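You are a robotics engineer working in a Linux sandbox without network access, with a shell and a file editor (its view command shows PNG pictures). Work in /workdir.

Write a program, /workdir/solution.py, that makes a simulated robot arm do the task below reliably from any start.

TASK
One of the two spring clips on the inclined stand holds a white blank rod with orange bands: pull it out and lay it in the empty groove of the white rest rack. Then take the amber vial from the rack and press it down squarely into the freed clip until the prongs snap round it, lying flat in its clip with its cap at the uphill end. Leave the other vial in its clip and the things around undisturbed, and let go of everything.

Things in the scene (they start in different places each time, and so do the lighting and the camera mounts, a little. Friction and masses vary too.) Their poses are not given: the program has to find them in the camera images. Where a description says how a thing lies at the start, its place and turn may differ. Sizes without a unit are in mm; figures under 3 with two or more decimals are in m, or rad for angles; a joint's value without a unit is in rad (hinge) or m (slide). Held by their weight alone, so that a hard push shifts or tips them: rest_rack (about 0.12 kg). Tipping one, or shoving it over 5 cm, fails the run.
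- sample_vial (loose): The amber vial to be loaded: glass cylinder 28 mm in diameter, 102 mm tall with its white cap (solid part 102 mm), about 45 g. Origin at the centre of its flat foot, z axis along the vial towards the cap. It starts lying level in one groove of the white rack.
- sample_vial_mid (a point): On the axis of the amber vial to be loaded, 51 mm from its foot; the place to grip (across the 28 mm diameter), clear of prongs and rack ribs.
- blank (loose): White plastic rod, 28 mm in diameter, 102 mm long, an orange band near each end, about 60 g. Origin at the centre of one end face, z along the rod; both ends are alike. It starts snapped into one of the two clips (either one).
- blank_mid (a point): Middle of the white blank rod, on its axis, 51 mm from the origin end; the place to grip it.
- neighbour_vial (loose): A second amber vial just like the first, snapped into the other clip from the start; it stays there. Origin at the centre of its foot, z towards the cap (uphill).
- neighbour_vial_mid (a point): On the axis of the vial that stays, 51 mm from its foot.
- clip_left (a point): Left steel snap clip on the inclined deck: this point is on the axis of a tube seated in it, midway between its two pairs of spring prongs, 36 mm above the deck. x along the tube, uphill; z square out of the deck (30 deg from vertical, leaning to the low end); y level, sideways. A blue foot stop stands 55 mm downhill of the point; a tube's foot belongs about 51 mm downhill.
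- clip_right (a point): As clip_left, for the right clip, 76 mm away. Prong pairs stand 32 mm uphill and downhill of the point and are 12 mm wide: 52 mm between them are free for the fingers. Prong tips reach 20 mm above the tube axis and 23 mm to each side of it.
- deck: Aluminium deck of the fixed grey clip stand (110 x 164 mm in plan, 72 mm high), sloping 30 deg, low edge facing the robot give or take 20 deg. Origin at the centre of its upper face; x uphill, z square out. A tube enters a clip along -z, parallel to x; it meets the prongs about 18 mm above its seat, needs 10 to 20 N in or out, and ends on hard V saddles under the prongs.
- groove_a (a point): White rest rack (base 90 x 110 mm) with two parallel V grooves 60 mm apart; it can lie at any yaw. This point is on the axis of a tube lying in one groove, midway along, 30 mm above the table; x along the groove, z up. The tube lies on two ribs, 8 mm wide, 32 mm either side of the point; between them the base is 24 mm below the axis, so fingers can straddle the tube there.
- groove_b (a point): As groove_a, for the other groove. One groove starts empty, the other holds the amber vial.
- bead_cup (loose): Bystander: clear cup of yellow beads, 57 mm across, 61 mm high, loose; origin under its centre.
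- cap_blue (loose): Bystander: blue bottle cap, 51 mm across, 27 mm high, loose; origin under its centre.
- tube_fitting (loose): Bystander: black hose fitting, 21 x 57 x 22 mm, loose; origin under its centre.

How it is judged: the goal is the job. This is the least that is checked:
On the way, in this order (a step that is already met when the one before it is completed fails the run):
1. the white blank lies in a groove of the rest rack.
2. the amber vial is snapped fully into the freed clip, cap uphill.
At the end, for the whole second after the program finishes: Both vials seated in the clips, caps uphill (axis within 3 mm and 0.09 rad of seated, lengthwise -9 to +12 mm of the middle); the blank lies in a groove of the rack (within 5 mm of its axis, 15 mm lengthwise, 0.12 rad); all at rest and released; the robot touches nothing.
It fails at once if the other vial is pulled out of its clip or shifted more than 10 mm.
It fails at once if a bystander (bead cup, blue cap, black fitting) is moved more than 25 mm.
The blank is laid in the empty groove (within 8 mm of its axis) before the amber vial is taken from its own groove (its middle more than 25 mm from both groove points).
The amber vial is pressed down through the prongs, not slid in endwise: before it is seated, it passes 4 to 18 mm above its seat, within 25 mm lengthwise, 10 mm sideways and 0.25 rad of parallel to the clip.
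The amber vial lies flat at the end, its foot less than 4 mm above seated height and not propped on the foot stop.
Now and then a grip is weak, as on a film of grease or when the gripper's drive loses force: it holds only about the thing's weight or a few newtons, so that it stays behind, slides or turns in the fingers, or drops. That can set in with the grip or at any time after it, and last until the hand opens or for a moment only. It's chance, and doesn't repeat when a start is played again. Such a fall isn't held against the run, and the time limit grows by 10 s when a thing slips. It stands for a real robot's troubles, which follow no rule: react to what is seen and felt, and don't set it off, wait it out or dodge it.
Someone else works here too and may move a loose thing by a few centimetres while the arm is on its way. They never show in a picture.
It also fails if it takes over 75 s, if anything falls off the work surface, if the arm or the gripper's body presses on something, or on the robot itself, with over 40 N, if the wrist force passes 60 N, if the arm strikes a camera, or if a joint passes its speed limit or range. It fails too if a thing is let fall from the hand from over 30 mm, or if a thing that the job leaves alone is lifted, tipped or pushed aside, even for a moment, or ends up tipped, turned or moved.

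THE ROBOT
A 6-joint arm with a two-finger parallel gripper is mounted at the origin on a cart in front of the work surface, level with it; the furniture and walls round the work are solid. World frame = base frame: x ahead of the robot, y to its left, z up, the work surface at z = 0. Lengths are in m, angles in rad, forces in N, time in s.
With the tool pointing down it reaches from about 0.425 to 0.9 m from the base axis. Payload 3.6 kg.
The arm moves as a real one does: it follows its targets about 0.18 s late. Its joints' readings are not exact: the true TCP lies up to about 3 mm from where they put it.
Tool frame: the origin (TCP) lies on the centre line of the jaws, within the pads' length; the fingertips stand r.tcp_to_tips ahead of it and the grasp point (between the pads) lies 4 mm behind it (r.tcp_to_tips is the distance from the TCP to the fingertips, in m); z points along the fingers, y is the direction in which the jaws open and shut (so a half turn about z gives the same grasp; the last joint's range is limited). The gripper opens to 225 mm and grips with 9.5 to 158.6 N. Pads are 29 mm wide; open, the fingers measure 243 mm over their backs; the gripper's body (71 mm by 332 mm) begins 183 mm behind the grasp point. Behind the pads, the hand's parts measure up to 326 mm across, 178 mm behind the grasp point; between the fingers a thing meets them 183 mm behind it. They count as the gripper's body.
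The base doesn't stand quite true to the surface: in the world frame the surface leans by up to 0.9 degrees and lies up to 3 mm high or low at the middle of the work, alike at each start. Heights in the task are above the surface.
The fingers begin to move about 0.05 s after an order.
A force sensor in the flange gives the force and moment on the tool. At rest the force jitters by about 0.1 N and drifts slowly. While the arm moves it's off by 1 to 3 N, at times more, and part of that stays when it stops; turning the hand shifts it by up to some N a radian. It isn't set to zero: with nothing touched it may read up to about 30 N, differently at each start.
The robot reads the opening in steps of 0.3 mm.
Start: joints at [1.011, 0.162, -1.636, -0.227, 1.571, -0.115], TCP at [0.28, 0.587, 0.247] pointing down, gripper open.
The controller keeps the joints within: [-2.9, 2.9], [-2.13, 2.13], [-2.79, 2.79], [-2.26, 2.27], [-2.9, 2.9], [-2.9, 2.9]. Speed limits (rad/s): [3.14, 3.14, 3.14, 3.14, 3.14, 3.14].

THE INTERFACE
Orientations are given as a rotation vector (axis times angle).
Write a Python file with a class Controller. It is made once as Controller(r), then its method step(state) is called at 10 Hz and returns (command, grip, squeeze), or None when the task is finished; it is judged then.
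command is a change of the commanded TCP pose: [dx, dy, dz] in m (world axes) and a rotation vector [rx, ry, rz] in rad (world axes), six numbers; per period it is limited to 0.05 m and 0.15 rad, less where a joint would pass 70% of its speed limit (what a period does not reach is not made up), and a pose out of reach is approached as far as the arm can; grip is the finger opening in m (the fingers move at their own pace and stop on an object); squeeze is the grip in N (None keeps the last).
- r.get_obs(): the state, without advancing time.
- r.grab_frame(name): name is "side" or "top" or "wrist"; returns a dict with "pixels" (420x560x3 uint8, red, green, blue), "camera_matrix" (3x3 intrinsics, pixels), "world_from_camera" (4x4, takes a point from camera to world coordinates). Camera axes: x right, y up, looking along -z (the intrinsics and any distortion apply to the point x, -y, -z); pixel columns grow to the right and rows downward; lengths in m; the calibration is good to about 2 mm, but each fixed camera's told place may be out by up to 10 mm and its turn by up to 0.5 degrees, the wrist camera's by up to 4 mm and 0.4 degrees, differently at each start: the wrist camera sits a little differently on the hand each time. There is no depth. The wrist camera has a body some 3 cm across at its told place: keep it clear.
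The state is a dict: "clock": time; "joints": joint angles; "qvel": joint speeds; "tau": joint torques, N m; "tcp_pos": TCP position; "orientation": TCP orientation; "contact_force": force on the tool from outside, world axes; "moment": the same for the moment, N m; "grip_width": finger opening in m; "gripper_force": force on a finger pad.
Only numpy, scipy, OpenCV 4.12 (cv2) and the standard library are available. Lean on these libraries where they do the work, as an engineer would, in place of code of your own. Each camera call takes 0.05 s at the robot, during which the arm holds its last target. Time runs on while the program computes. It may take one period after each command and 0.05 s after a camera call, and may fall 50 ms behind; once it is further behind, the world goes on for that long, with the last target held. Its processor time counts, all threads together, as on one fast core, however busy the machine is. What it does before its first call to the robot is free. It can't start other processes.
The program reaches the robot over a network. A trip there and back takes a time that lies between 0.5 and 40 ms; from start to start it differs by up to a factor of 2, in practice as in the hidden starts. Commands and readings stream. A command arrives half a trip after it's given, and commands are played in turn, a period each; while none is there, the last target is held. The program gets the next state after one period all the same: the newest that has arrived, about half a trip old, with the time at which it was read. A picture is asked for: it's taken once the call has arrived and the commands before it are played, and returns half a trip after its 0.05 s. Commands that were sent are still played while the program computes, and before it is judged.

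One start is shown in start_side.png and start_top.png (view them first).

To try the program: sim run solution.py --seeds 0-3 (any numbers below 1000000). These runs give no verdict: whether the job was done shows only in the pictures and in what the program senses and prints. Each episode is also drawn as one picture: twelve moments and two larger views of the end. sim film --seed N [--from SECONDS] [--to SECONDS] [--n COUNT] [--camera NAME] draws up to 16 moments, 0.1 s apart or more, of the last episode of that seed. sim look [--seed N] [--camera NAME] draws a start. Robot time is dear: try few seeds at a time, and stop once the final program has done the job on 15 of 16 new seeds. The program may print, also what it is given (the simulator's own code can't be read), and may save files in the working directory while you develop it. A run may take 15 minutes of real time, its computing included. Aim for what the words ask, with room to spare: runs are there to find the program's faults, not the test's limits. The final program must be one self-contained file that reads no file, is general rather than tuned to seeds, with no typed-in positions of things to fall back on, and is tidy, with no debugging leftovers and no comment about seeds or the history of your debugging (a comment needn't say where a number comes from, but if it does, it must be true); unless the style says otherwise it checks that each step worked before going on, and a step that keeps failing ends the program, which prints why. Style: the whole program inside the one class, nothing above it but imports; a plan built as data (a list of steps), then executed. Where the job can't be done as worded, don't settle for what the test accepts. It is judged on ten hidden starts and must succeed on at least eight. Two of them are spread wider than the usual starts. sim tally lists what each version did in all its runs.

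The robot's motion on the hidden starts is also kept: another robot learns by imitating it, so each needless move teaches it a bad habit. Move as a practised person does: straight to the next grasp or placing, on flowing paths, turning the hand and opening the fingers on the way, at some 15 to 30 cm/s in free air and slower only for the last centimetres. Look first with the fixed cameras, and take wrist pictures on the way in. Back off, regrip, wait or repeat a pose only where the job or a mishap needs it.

View /workdir/start_side.png

View /workdir/start_top.png

```bash
cd /workdir; ls -la; sim --help; for c in run film look tally; do sim $c --help; done; python3 -V; nproc
```

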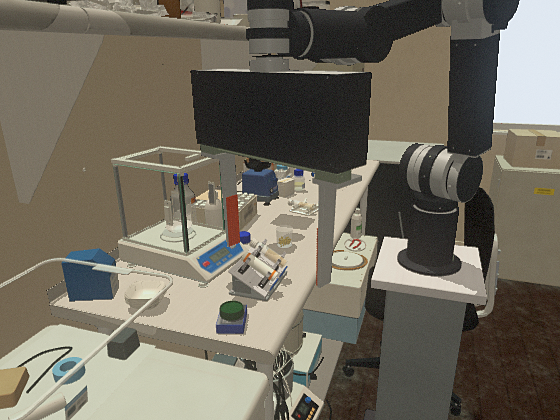

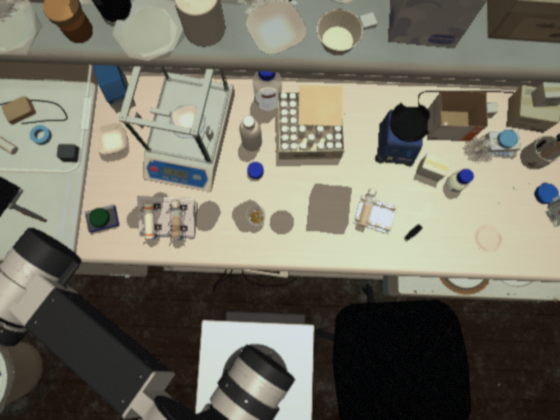

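```text
total 732
drwxr-xr-x  3 agent agent   4096 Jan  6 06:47 .
drwxr-xr-x 23 root  root    4096 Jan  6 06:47 ..
drwxr-xr-x  2 agent agent   4096 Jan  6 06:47 pics
-rw-r--r--  1 agent agent 429351 Jan  1  1970 start_side.png
-rw-r--r--  1 agent agent 304868 Jan  1  1970 start_top.png
usage: sim [-h] {run,look,film,tally} ...

positional arguments:
  {run,look,film,tally}

options:
  -h, --help            show this help message and exit
usage: sim run [-h] [--seeds SEEDS] [--film] program

positional arguments:
  program

options:
  -h, --help     show this help message and exit
  --seeds SEEDS
  --film
usage: sim film [-h] [--seed SEED] [--from START] [--to STOP] [--n N]
                [--camera CAMERA]

options:
  -h, --help       show this help message and exit
  --seed SEED
  --from START
  --to STOP
  --n N
  --camera CAMERA
usage: sim look [-h] [--seed SEED] [--camera CAMERA]

options:
  -h, --help       show this help message and exit
  --seed SEED
  --camera CAMERA
usage: sim tally [-h] [program]

positional arguments:
  program

options:
  -h, --help  show this help message and exit
Python 3.13.15
4
```

```bash
cd /workdir; for s in 0 1 2 3; do for c in top side wrist; do sim look --seed $s --camera $c; done; done; ls -la pics; python3 -c "import cv2,scipy,numpy;print(cv2.__version__,scipy.__version__,numpy.__version__)"; pip list 2>/dev/null
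```

```text
picture: /workdir/pics/look_1.png
picture: /workdir/pics/look_2.png
picture: /workdir/pics/look_3.png
picture: /workdir/pics/look_4.png
picture: /workdir/pics/look_5.png
picture: /workdir/pics/look_6.png
picture: /workdir/pics/look_7.png
picture: /workdir/pics/look_8.png
picture: /workdir/pics/look_9.png
picture: /workdir/pics/look_10.png
picture: /workdir/pics/look_11.png
picture: /workdir/pics/look_12.png
total 4088
drwxr-xr-x 2 agent agent   4096 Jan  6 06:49 .
drwxr-xr-x 3 agent agent   4096 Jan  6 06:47 ..
-rw-r--r-- 1 agent agent 297067 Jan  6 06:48 look_1.png
-rw-r--r-- 1 agent agent 300391 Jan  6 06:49 look_10.png
-rw-r--r-- 1 agent agent 422277 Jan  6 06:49 look_11.png
-rw-r--r-- 1 agent agent 315788 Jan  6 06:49 look_12.png
-rw-r--r-- 1 agent agent 436556 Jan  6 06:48 look_2.png
-rw-r--r-- 1 agent agent 306871 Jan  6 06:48 look_3.png
-rw-r--r-- 1 agent agent 297975 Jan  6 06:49 look_4.png
-rw-r--r-- 1 agent agent 419648 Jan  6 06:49 look_5.png
-rw-r--r-- 1 agent agent 308515 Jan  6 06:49 look_6.png
-rw-r--r-- 1 agent agent 307223 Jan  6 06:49 look_7.png
-rw-r--r-- 1 agent agent 425875 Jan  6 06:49 look_8.png
-rw-r--r-- 1 agent agent 312373 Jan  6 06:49 look_9.png
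4.12.0 1.16.1 2.3.5
```

```bash
cd /workdir; mkdir -p dev; python3 -c "
import cv2,numpy as np
rows=[np.hstack([cv2.imread(f'pics/look_{3*s+k+1}.png') for k in range(3)]) for s in range(4)]
cv2.imwrite('dev/m.png',np.vstack(rows))"
```

View /workdir/dev/m.png

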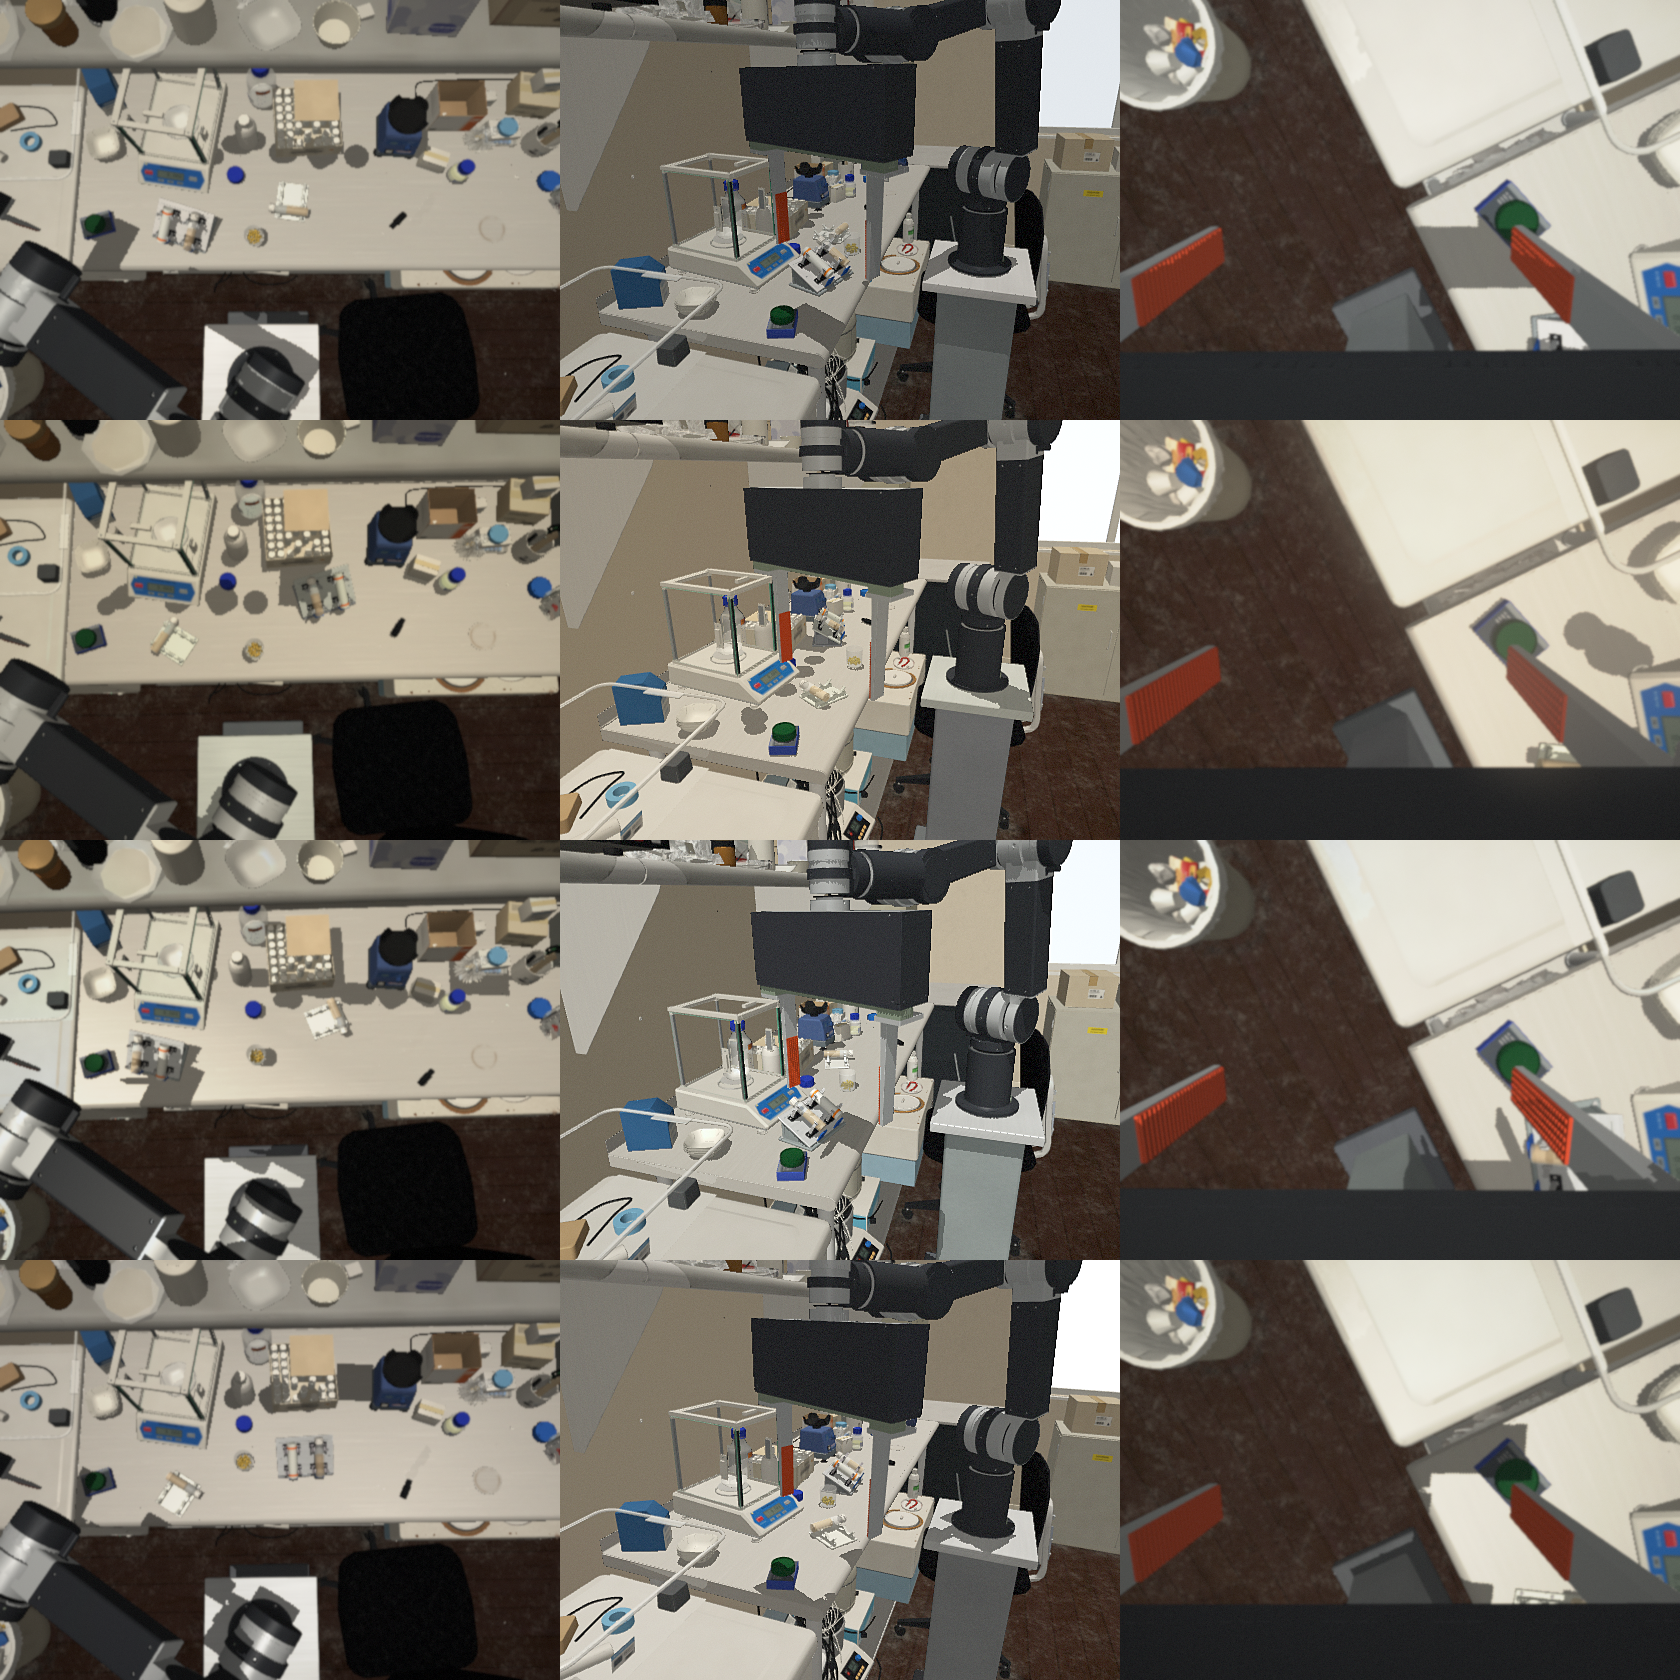

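```bash
cd /workdir; cat > dev/probe0.py <<'E'
import numpy as np, pickle, time, os
class Controller:
    def __init__(s,r):
        s.r=r
        np.set_printoptions(precision=4,suppress=True,linewidth=200)
        o=r.get_obs(); print(o); print(r.tcp_to_tips, [a for a in dir(r) if not a.startswith('_')])
        d={}
        for n in ('top','side','wrist'):
            f=r.grab_frame(n); d[n]=f; print(n,{k:v for k,v in f.items() if k!='pixels'})
        d['obs']=r.get_obs()
        pickle.dump(d,open('/workdir/dev/start_%d.pkl'%int(time.time()*1000),'wb'))
    def step(s,st):
        print(st); return None
E
time sim run dev/probe0.py --seeds 0; ls dev pics
```

```text
seed 0: ran (1.47 s)
  peaks (forces smoothed over 0.04 s; joint_speed as a share of its limit): {'wrist_N': 0.28, 'joint_speed': 0.0}
  printed:
    {'clock': 0.0, 'joints': array([ 1.0107,  0.1618, -1.6363, -0.2264,  1.5708, -0.1154]), 'qvel': array([ 0.0009, -0.0004, -0.0018, -0.0009, -0.0015, -0.    ]), 'tau': array([  0.5959, -59.2872,  45.9659, -11.0996,   0.0624,   0.0023]), 'tcp_pos': array([0.2796, 0.5865, 0.2461]), 'orientation': array([ 2.6564,  1.6766, -0.0012]), 'contact_force': array([  6.8455,  13.2329, -22.17  ]), 'moment': array([ 0.3062, -0.3929, -0.1384]), 'gripper_force': 0.0, 'grip_width': 0.224924}
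    0.008 ['Unreachable', 'get_obs', 'grab_frame', 'tcp_to_tips']
    top {'camera_matrix': array([[471.1111,   0.    , 279.3995],
           [  0.    , 471.1111, 204.9288],
           [  0.    ,   0.    ,   1.    ]]), 'world_from_camera': array([[-0.0076,  0.9788, -0.2048,  0.2113],
           [-0.9999, -0.0049,  0.0136, -0.0331],
           [ 0.0123,  0.2049,  0.9787,  1.3621],
           [ 0.    ,  0.    ,  0.    ,  1.    ]])}
    side {'camera_matrix': array([[438.2427,   0.    , 281.561 ],
           [  0.    , 438.2427, 216.3863],
           [  0.    ,   0.    ,   1.    ]]), 'world_from_camera': array([[-0.9524,  0.087 , -0.2922,  0.0186],
           [-0.3045, -0.3196,  0.8973,  1.2774],
           [-0.0153,  0.9436,  0.3309,  0.5664],
           [ 0.    ,  0.    ,  0.    ,  1.    ]])}
    wrist {'camera_matrix': array([[388.736 ,   0.    , 275.8156],
           [  0.    , 388.736 , 209.733 ],
           [  0.    ,   0.    ,   1.    ]]), 'world_from_camera': array([[ 0.9024,  0.4206,  0.0936,  0.3397],
           [-0.4309,  0.881 ,  0.1956,  0.6561],
           [-0.0002, -0.2168,  0.9762,  0.5308],
           [ 0.    ,  0.    ,  0.    ,  1.    ]])}
    {'clock': 0.175, 'joints': array([ 1.0107,  0.1619, -1.6363, -0.2264,  1.5708, -0.1153]), 'qvel': array([ 0.    ,  0.0001,  0.0005, -0.0009,  0.0015, -0.0011]), 'tau': array([  0.5984, -60.832 ,  46.8862, -11.0922,   0.062 ,  -0.0008]), 'tcp_pos': array([0.2795, 0.5865, 0.246 ]), 'orientation': array([ 2.6563,  1.6766, -0.0013]), 'contact_force': array([  6.8941,  13.3672, -21.8888]), 'moment': array([ 0.3026, -0.3893, -0.1248]), 'gripper_force': 0.0, 'grip_width': 0.224924}
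1 run
dev:
m.png
probe0.py
start_1799218232179.pkl

pics:
look_1.png
look_10.png
look_11.png
look_12.png
look_2.png
look_3.png
look_4.png
look_5.png
look_6.png
look_7.png
look_8.png
look_9.png

real	0m42.221s
user	0m0.047s
sys	0m0.011s
```

```bash
cd /workdir; cat > dev/u.py <<'E'
import numpy as np, pickle, glob, cv2
from scipy.spatial.transform import Rotation as Rot
np.set_printoptions(precision=4,suppress=True,linewidth=200)
def ray(f,u,v):
    K=f['camera_matrix'];T=f['world_from_camera']
    d=np.array([(u-K[0,2])/K[0,0],-(v-K[1,2])/K[1,1],-1.]); d=T[:3,:3]@d
    return T[:3,3],d/np.linalg.norm(d)
def onz(f,u,v,z):
    o,d=ray(f,u,v); return o+d*(z-o[2])/d[2]
def proj(f,P):
    K=f['camera_matrix'];T=f['world_from_camera']
    c=(np.asarray(P)-T[:3,3])@T[:3,:3]
    return np.stack([K[0,2]+K[0,0]*c[...,0]/-c[...,2],K[1,2]-K[1,1]*c[...,1]/-c[...,2]],-1)
def tri(obs):
    A=np.zeros((3,3));b=np.zeros(3)
    for f,u,v in obs:
        o,d=ray(f,u,v);M=np.eye(3)-np.outer(d,d);A+=M;b+=M@o
    return np.linalg.solve(A,b)
E
cd dev; python3 -c "
from u import *
d=pickle.load(open(glob.glob('start_*')[0],'rb'));t=d['top'];s=d['side']
print('stand',onz(t,182,227,.07),'rack',onz(t,290,200,.02),'cup',onz(t,255,236,.03),'cap',onz(t,235,174,.02),'fit',onz(t,398,219,.01))
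print('edge',onz(t,100,265,0),onz(t,500,270,0),onz(t,300,70,0))
for k in ('top','side'): cv2.imwrite(k+'.png',cv2.resize(d[k]['pixels'][...,::-1],None,fx=3,fy=3,interpolation=cv2.INTER_CUBIC))
"
```

View /workdir/dev/top.png

View /workdir/dev/side.png

```text
stand [0.4206 0.219  0.07  ] rack [ 0.5067 -0.0828  0.02  ] cup [0.4    0.0186 0.03  ] cap [0.586  0.0784 0.02  ] fit [ 0.4505 -0.3983  0.01  ]
edge [0.3232 0.4631 0.    ] [ 0.3012 -0.6876  0.    ] [ 0.9295 -0.1201  0.    ]
```

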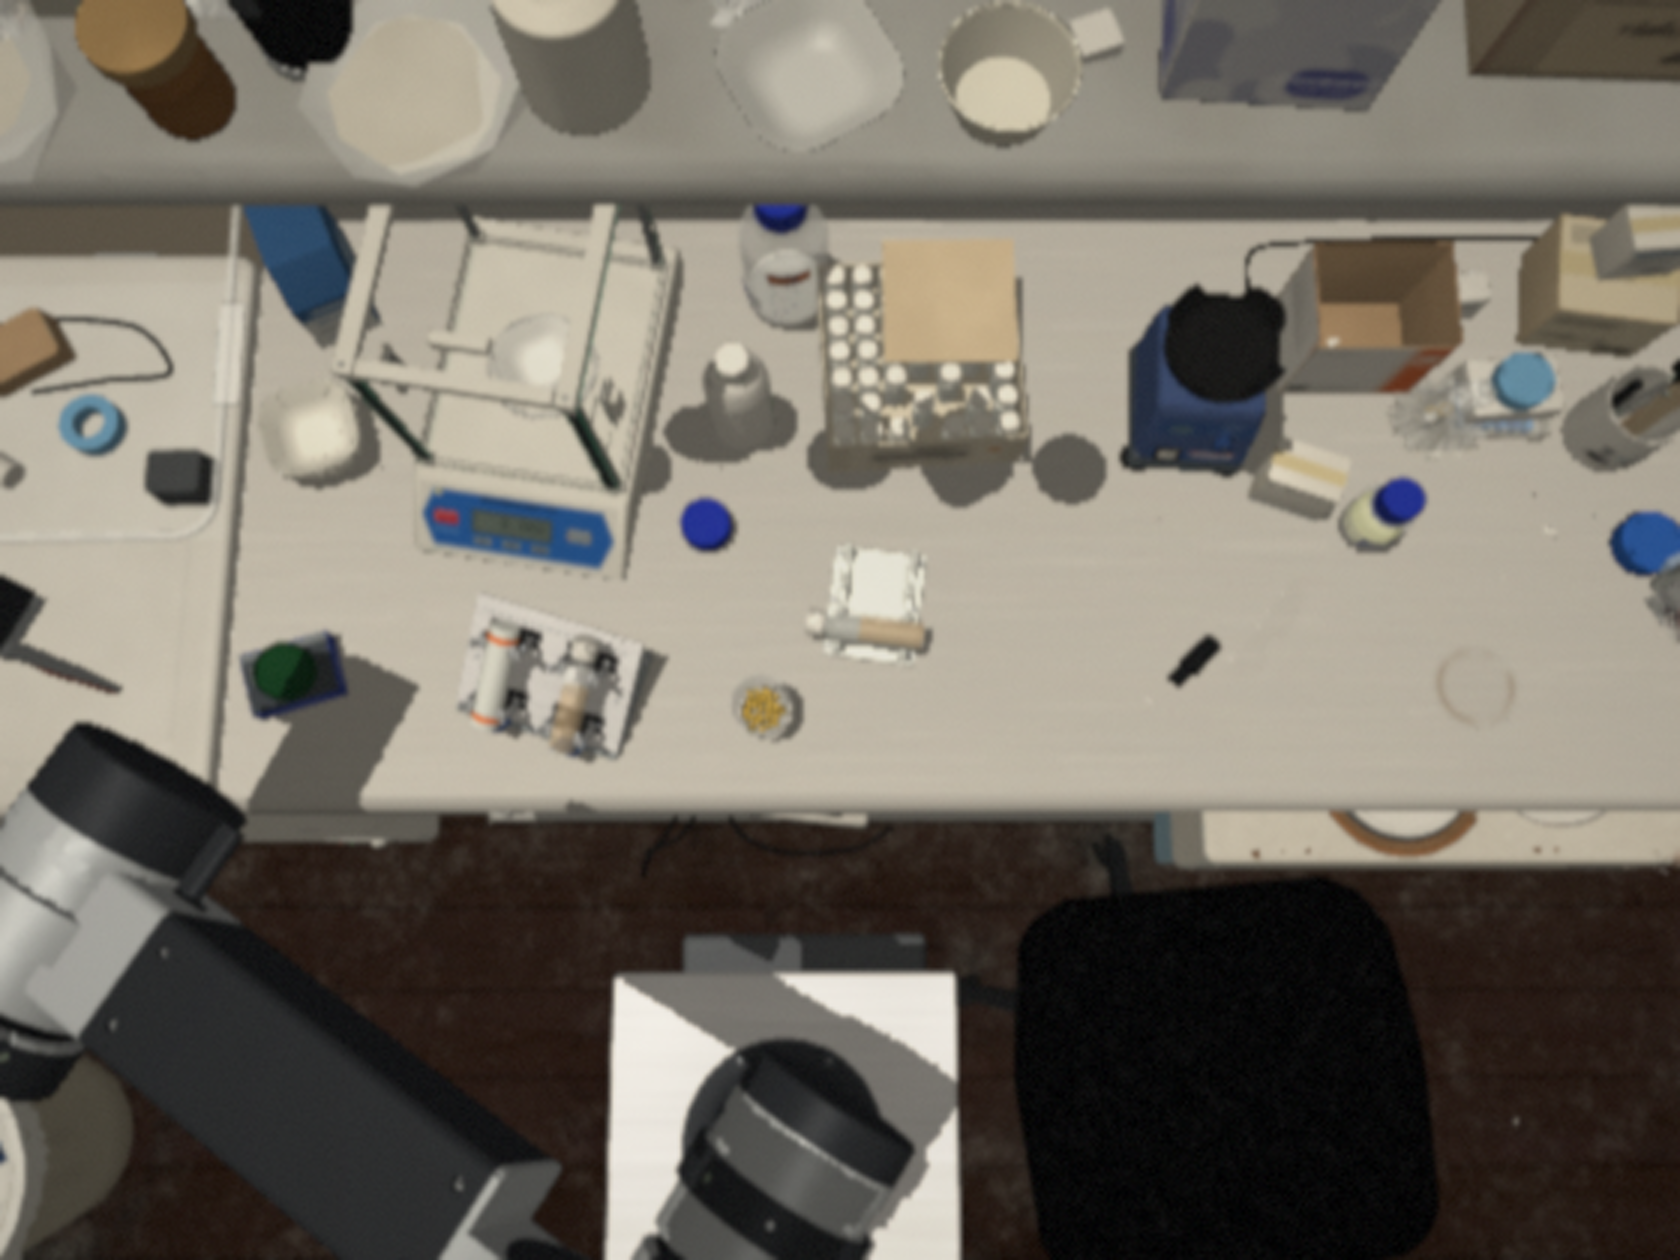

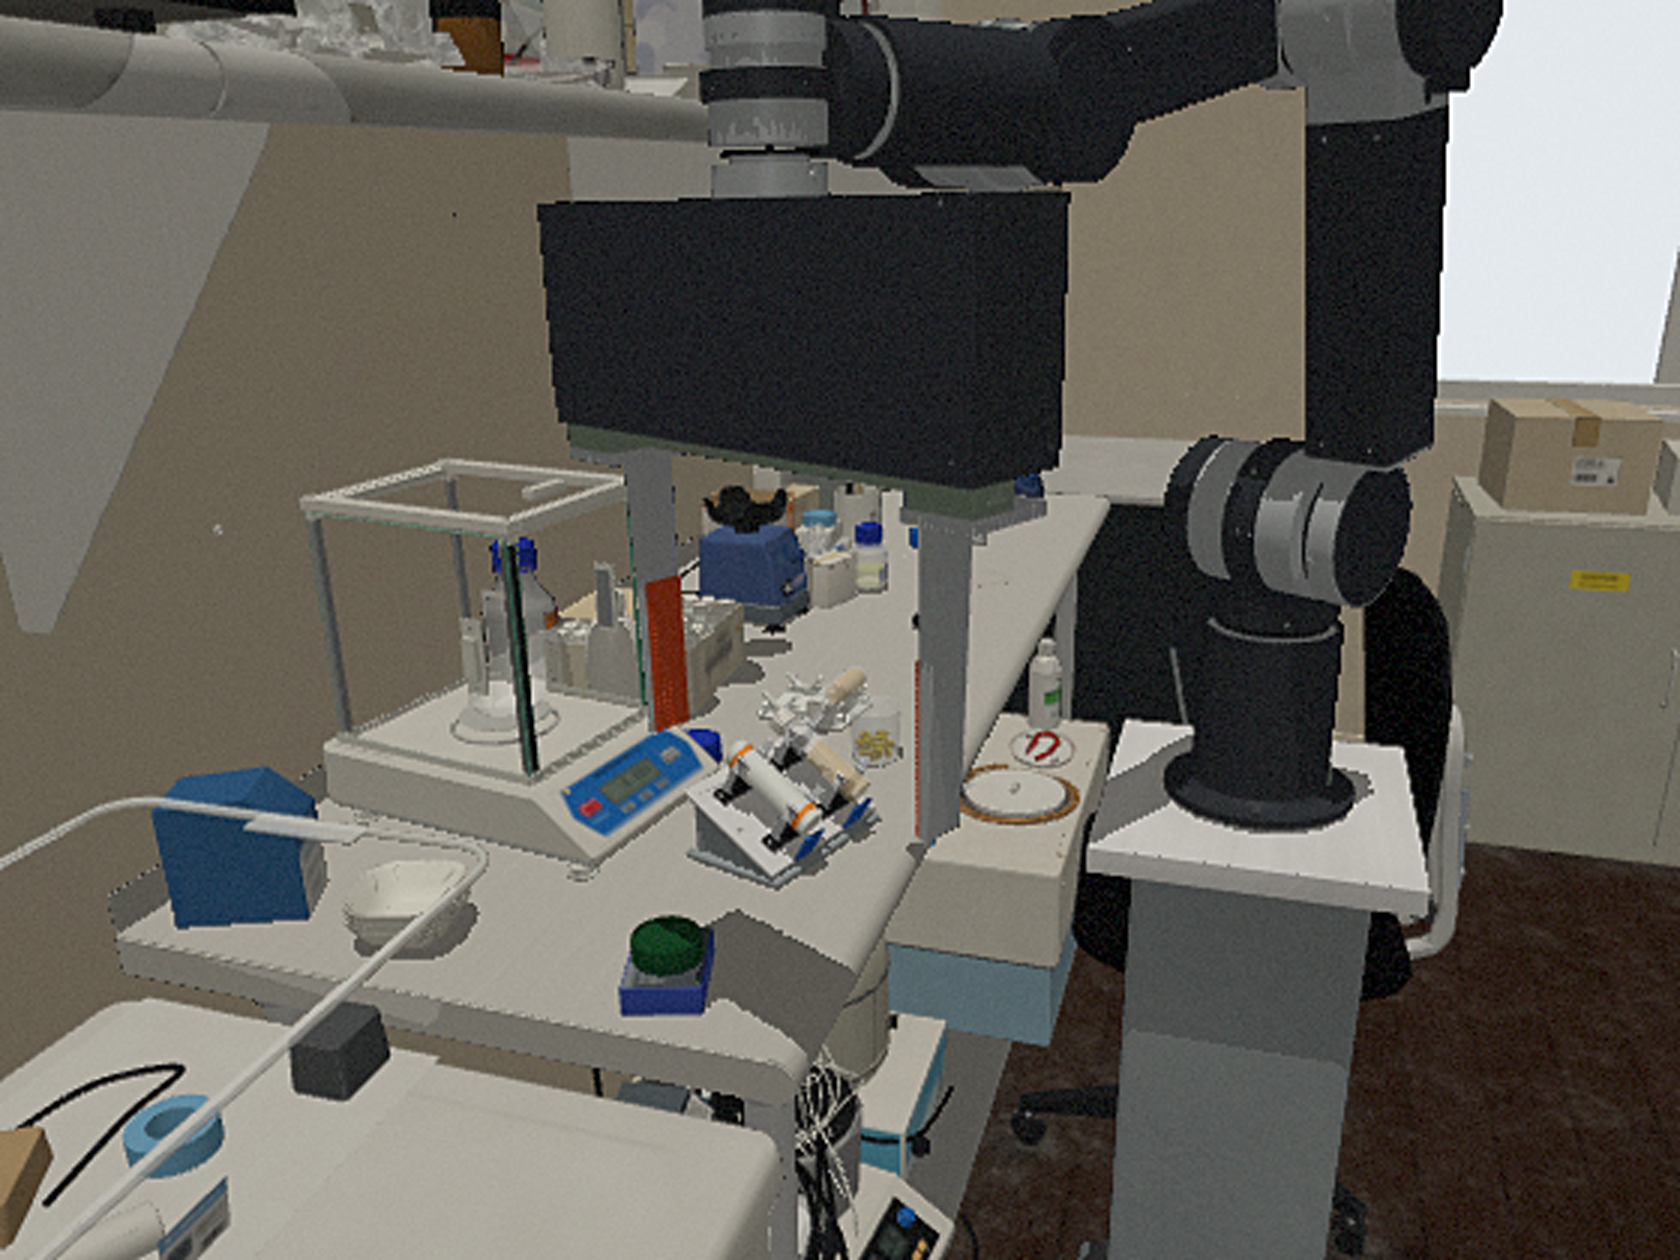

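```bash
cd /workdir; cat > dev/probe1.py <<'E'
import numpy as np, pickle, time
from scipy.spatial.transform import Rotation as Rot
def R(yaw,tilt=0,roll=0):
    return Rot.from_euler('z',yaw,degrees=True)*Rot.from_euler('y',-tilt,degrees=True)*Rot.from_euler('x',180+roll,degrees=True)
class Controller:
    def __init__(s,r):
        s.r=r; o=r.get_obs(); s.p=o['tcp_pos'].copy(); s.R=Rot.from_rotvec(o['orientation']); s.log=[]; s.pics=[]
        s.g=s.run(); s.w=0.06
    def go(s,p,R_,w=None,pic=True):
        if w: s.w=w
        p=np.array(p); rv=(R_*s.R.inv()).as_rotvec(); d=p-s.p
        n=int(max(np.linalg.norm(d)/0.015,np.linalg.norm(rv)/0.06,4))+1
        u=(1-np.cos(np.linspace(0,np.pi,n+1)))/2
        for k in np.diff(u):
            s.p=s.p+d*k; s.R=Rot.from_rotvec(rv*k)*s.R
            yield np.r_[d*k,rv*k],s.w,20
        if pic:
            for k in range(5): yield np.zeros(6),s.w,20
            s.pics.append((s.r.grab_frame('wrist'),s.r.get_obs()))
    def save(s): pickle.dump((s.log,s.pics),open('/workdir/dev/p1.pkl','wb'))
    def run(s):
        yield from s.go([.42,.24,.2],R(-15))
        yield from s.go([.43,.22,.14],R(-15),.1)
        yield from s.go([.5,-.08,.16],R(0),.05)
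        yield from s.go([.5,-.08,.07],R(0),.15)
        yield from s.go([.5,-.08,.07],R(80),.15)
        yield from s.go([.48,-.08,.07],R(-100),.15)
        yield from s.go([.52,-.08,.07],R(0,30),.15)
        yield from s.go([.50,-.08,.07],R(80,30),.15)
        yield from s.go([.50,-.08,.10],R(0,0,20),.06)
        s.save()
        yield from s.go([.44,.1,.2],R(-15,10),.06,pic=False)
        yield from s.go([.40,.23,.18],R(-15,15),.06)
        s.save()
        yield from s.go([.39,.23,.16],R(-15,30),.06)
        s.save()
        yield from s.go([.41,.26,.125],R(-15,30),.06)
        s.save()
    def step(s,st):
        s.log.append((st,s.p.copy(),s.R.as_rotvec()))
        return next(s.g,None)
E
time sim run dev/probe1.py --seeds 0; ls pics
```

```text
seed 0: ran (33.1 s, 0.05 s of it while the program computed)
  peaks (forces smoothed over 0.04 s; joint_speed as a share of its limit): {'wrist_N': 3.24, 'joint_speed': 0.44}
seed 0 drawn, picture: /workdir/pics/film_2_0.png
1 run
film_2_0.png
look_1.png
look_10.png
look_11.png
look_12.png
look_2.png
look_3.png
look_4.png
look_5.png
look_6.png
look_7.png
look_8.png
look_9.png

real	2m25.335s
user	0m0.047s
sys	0m0.148s
```

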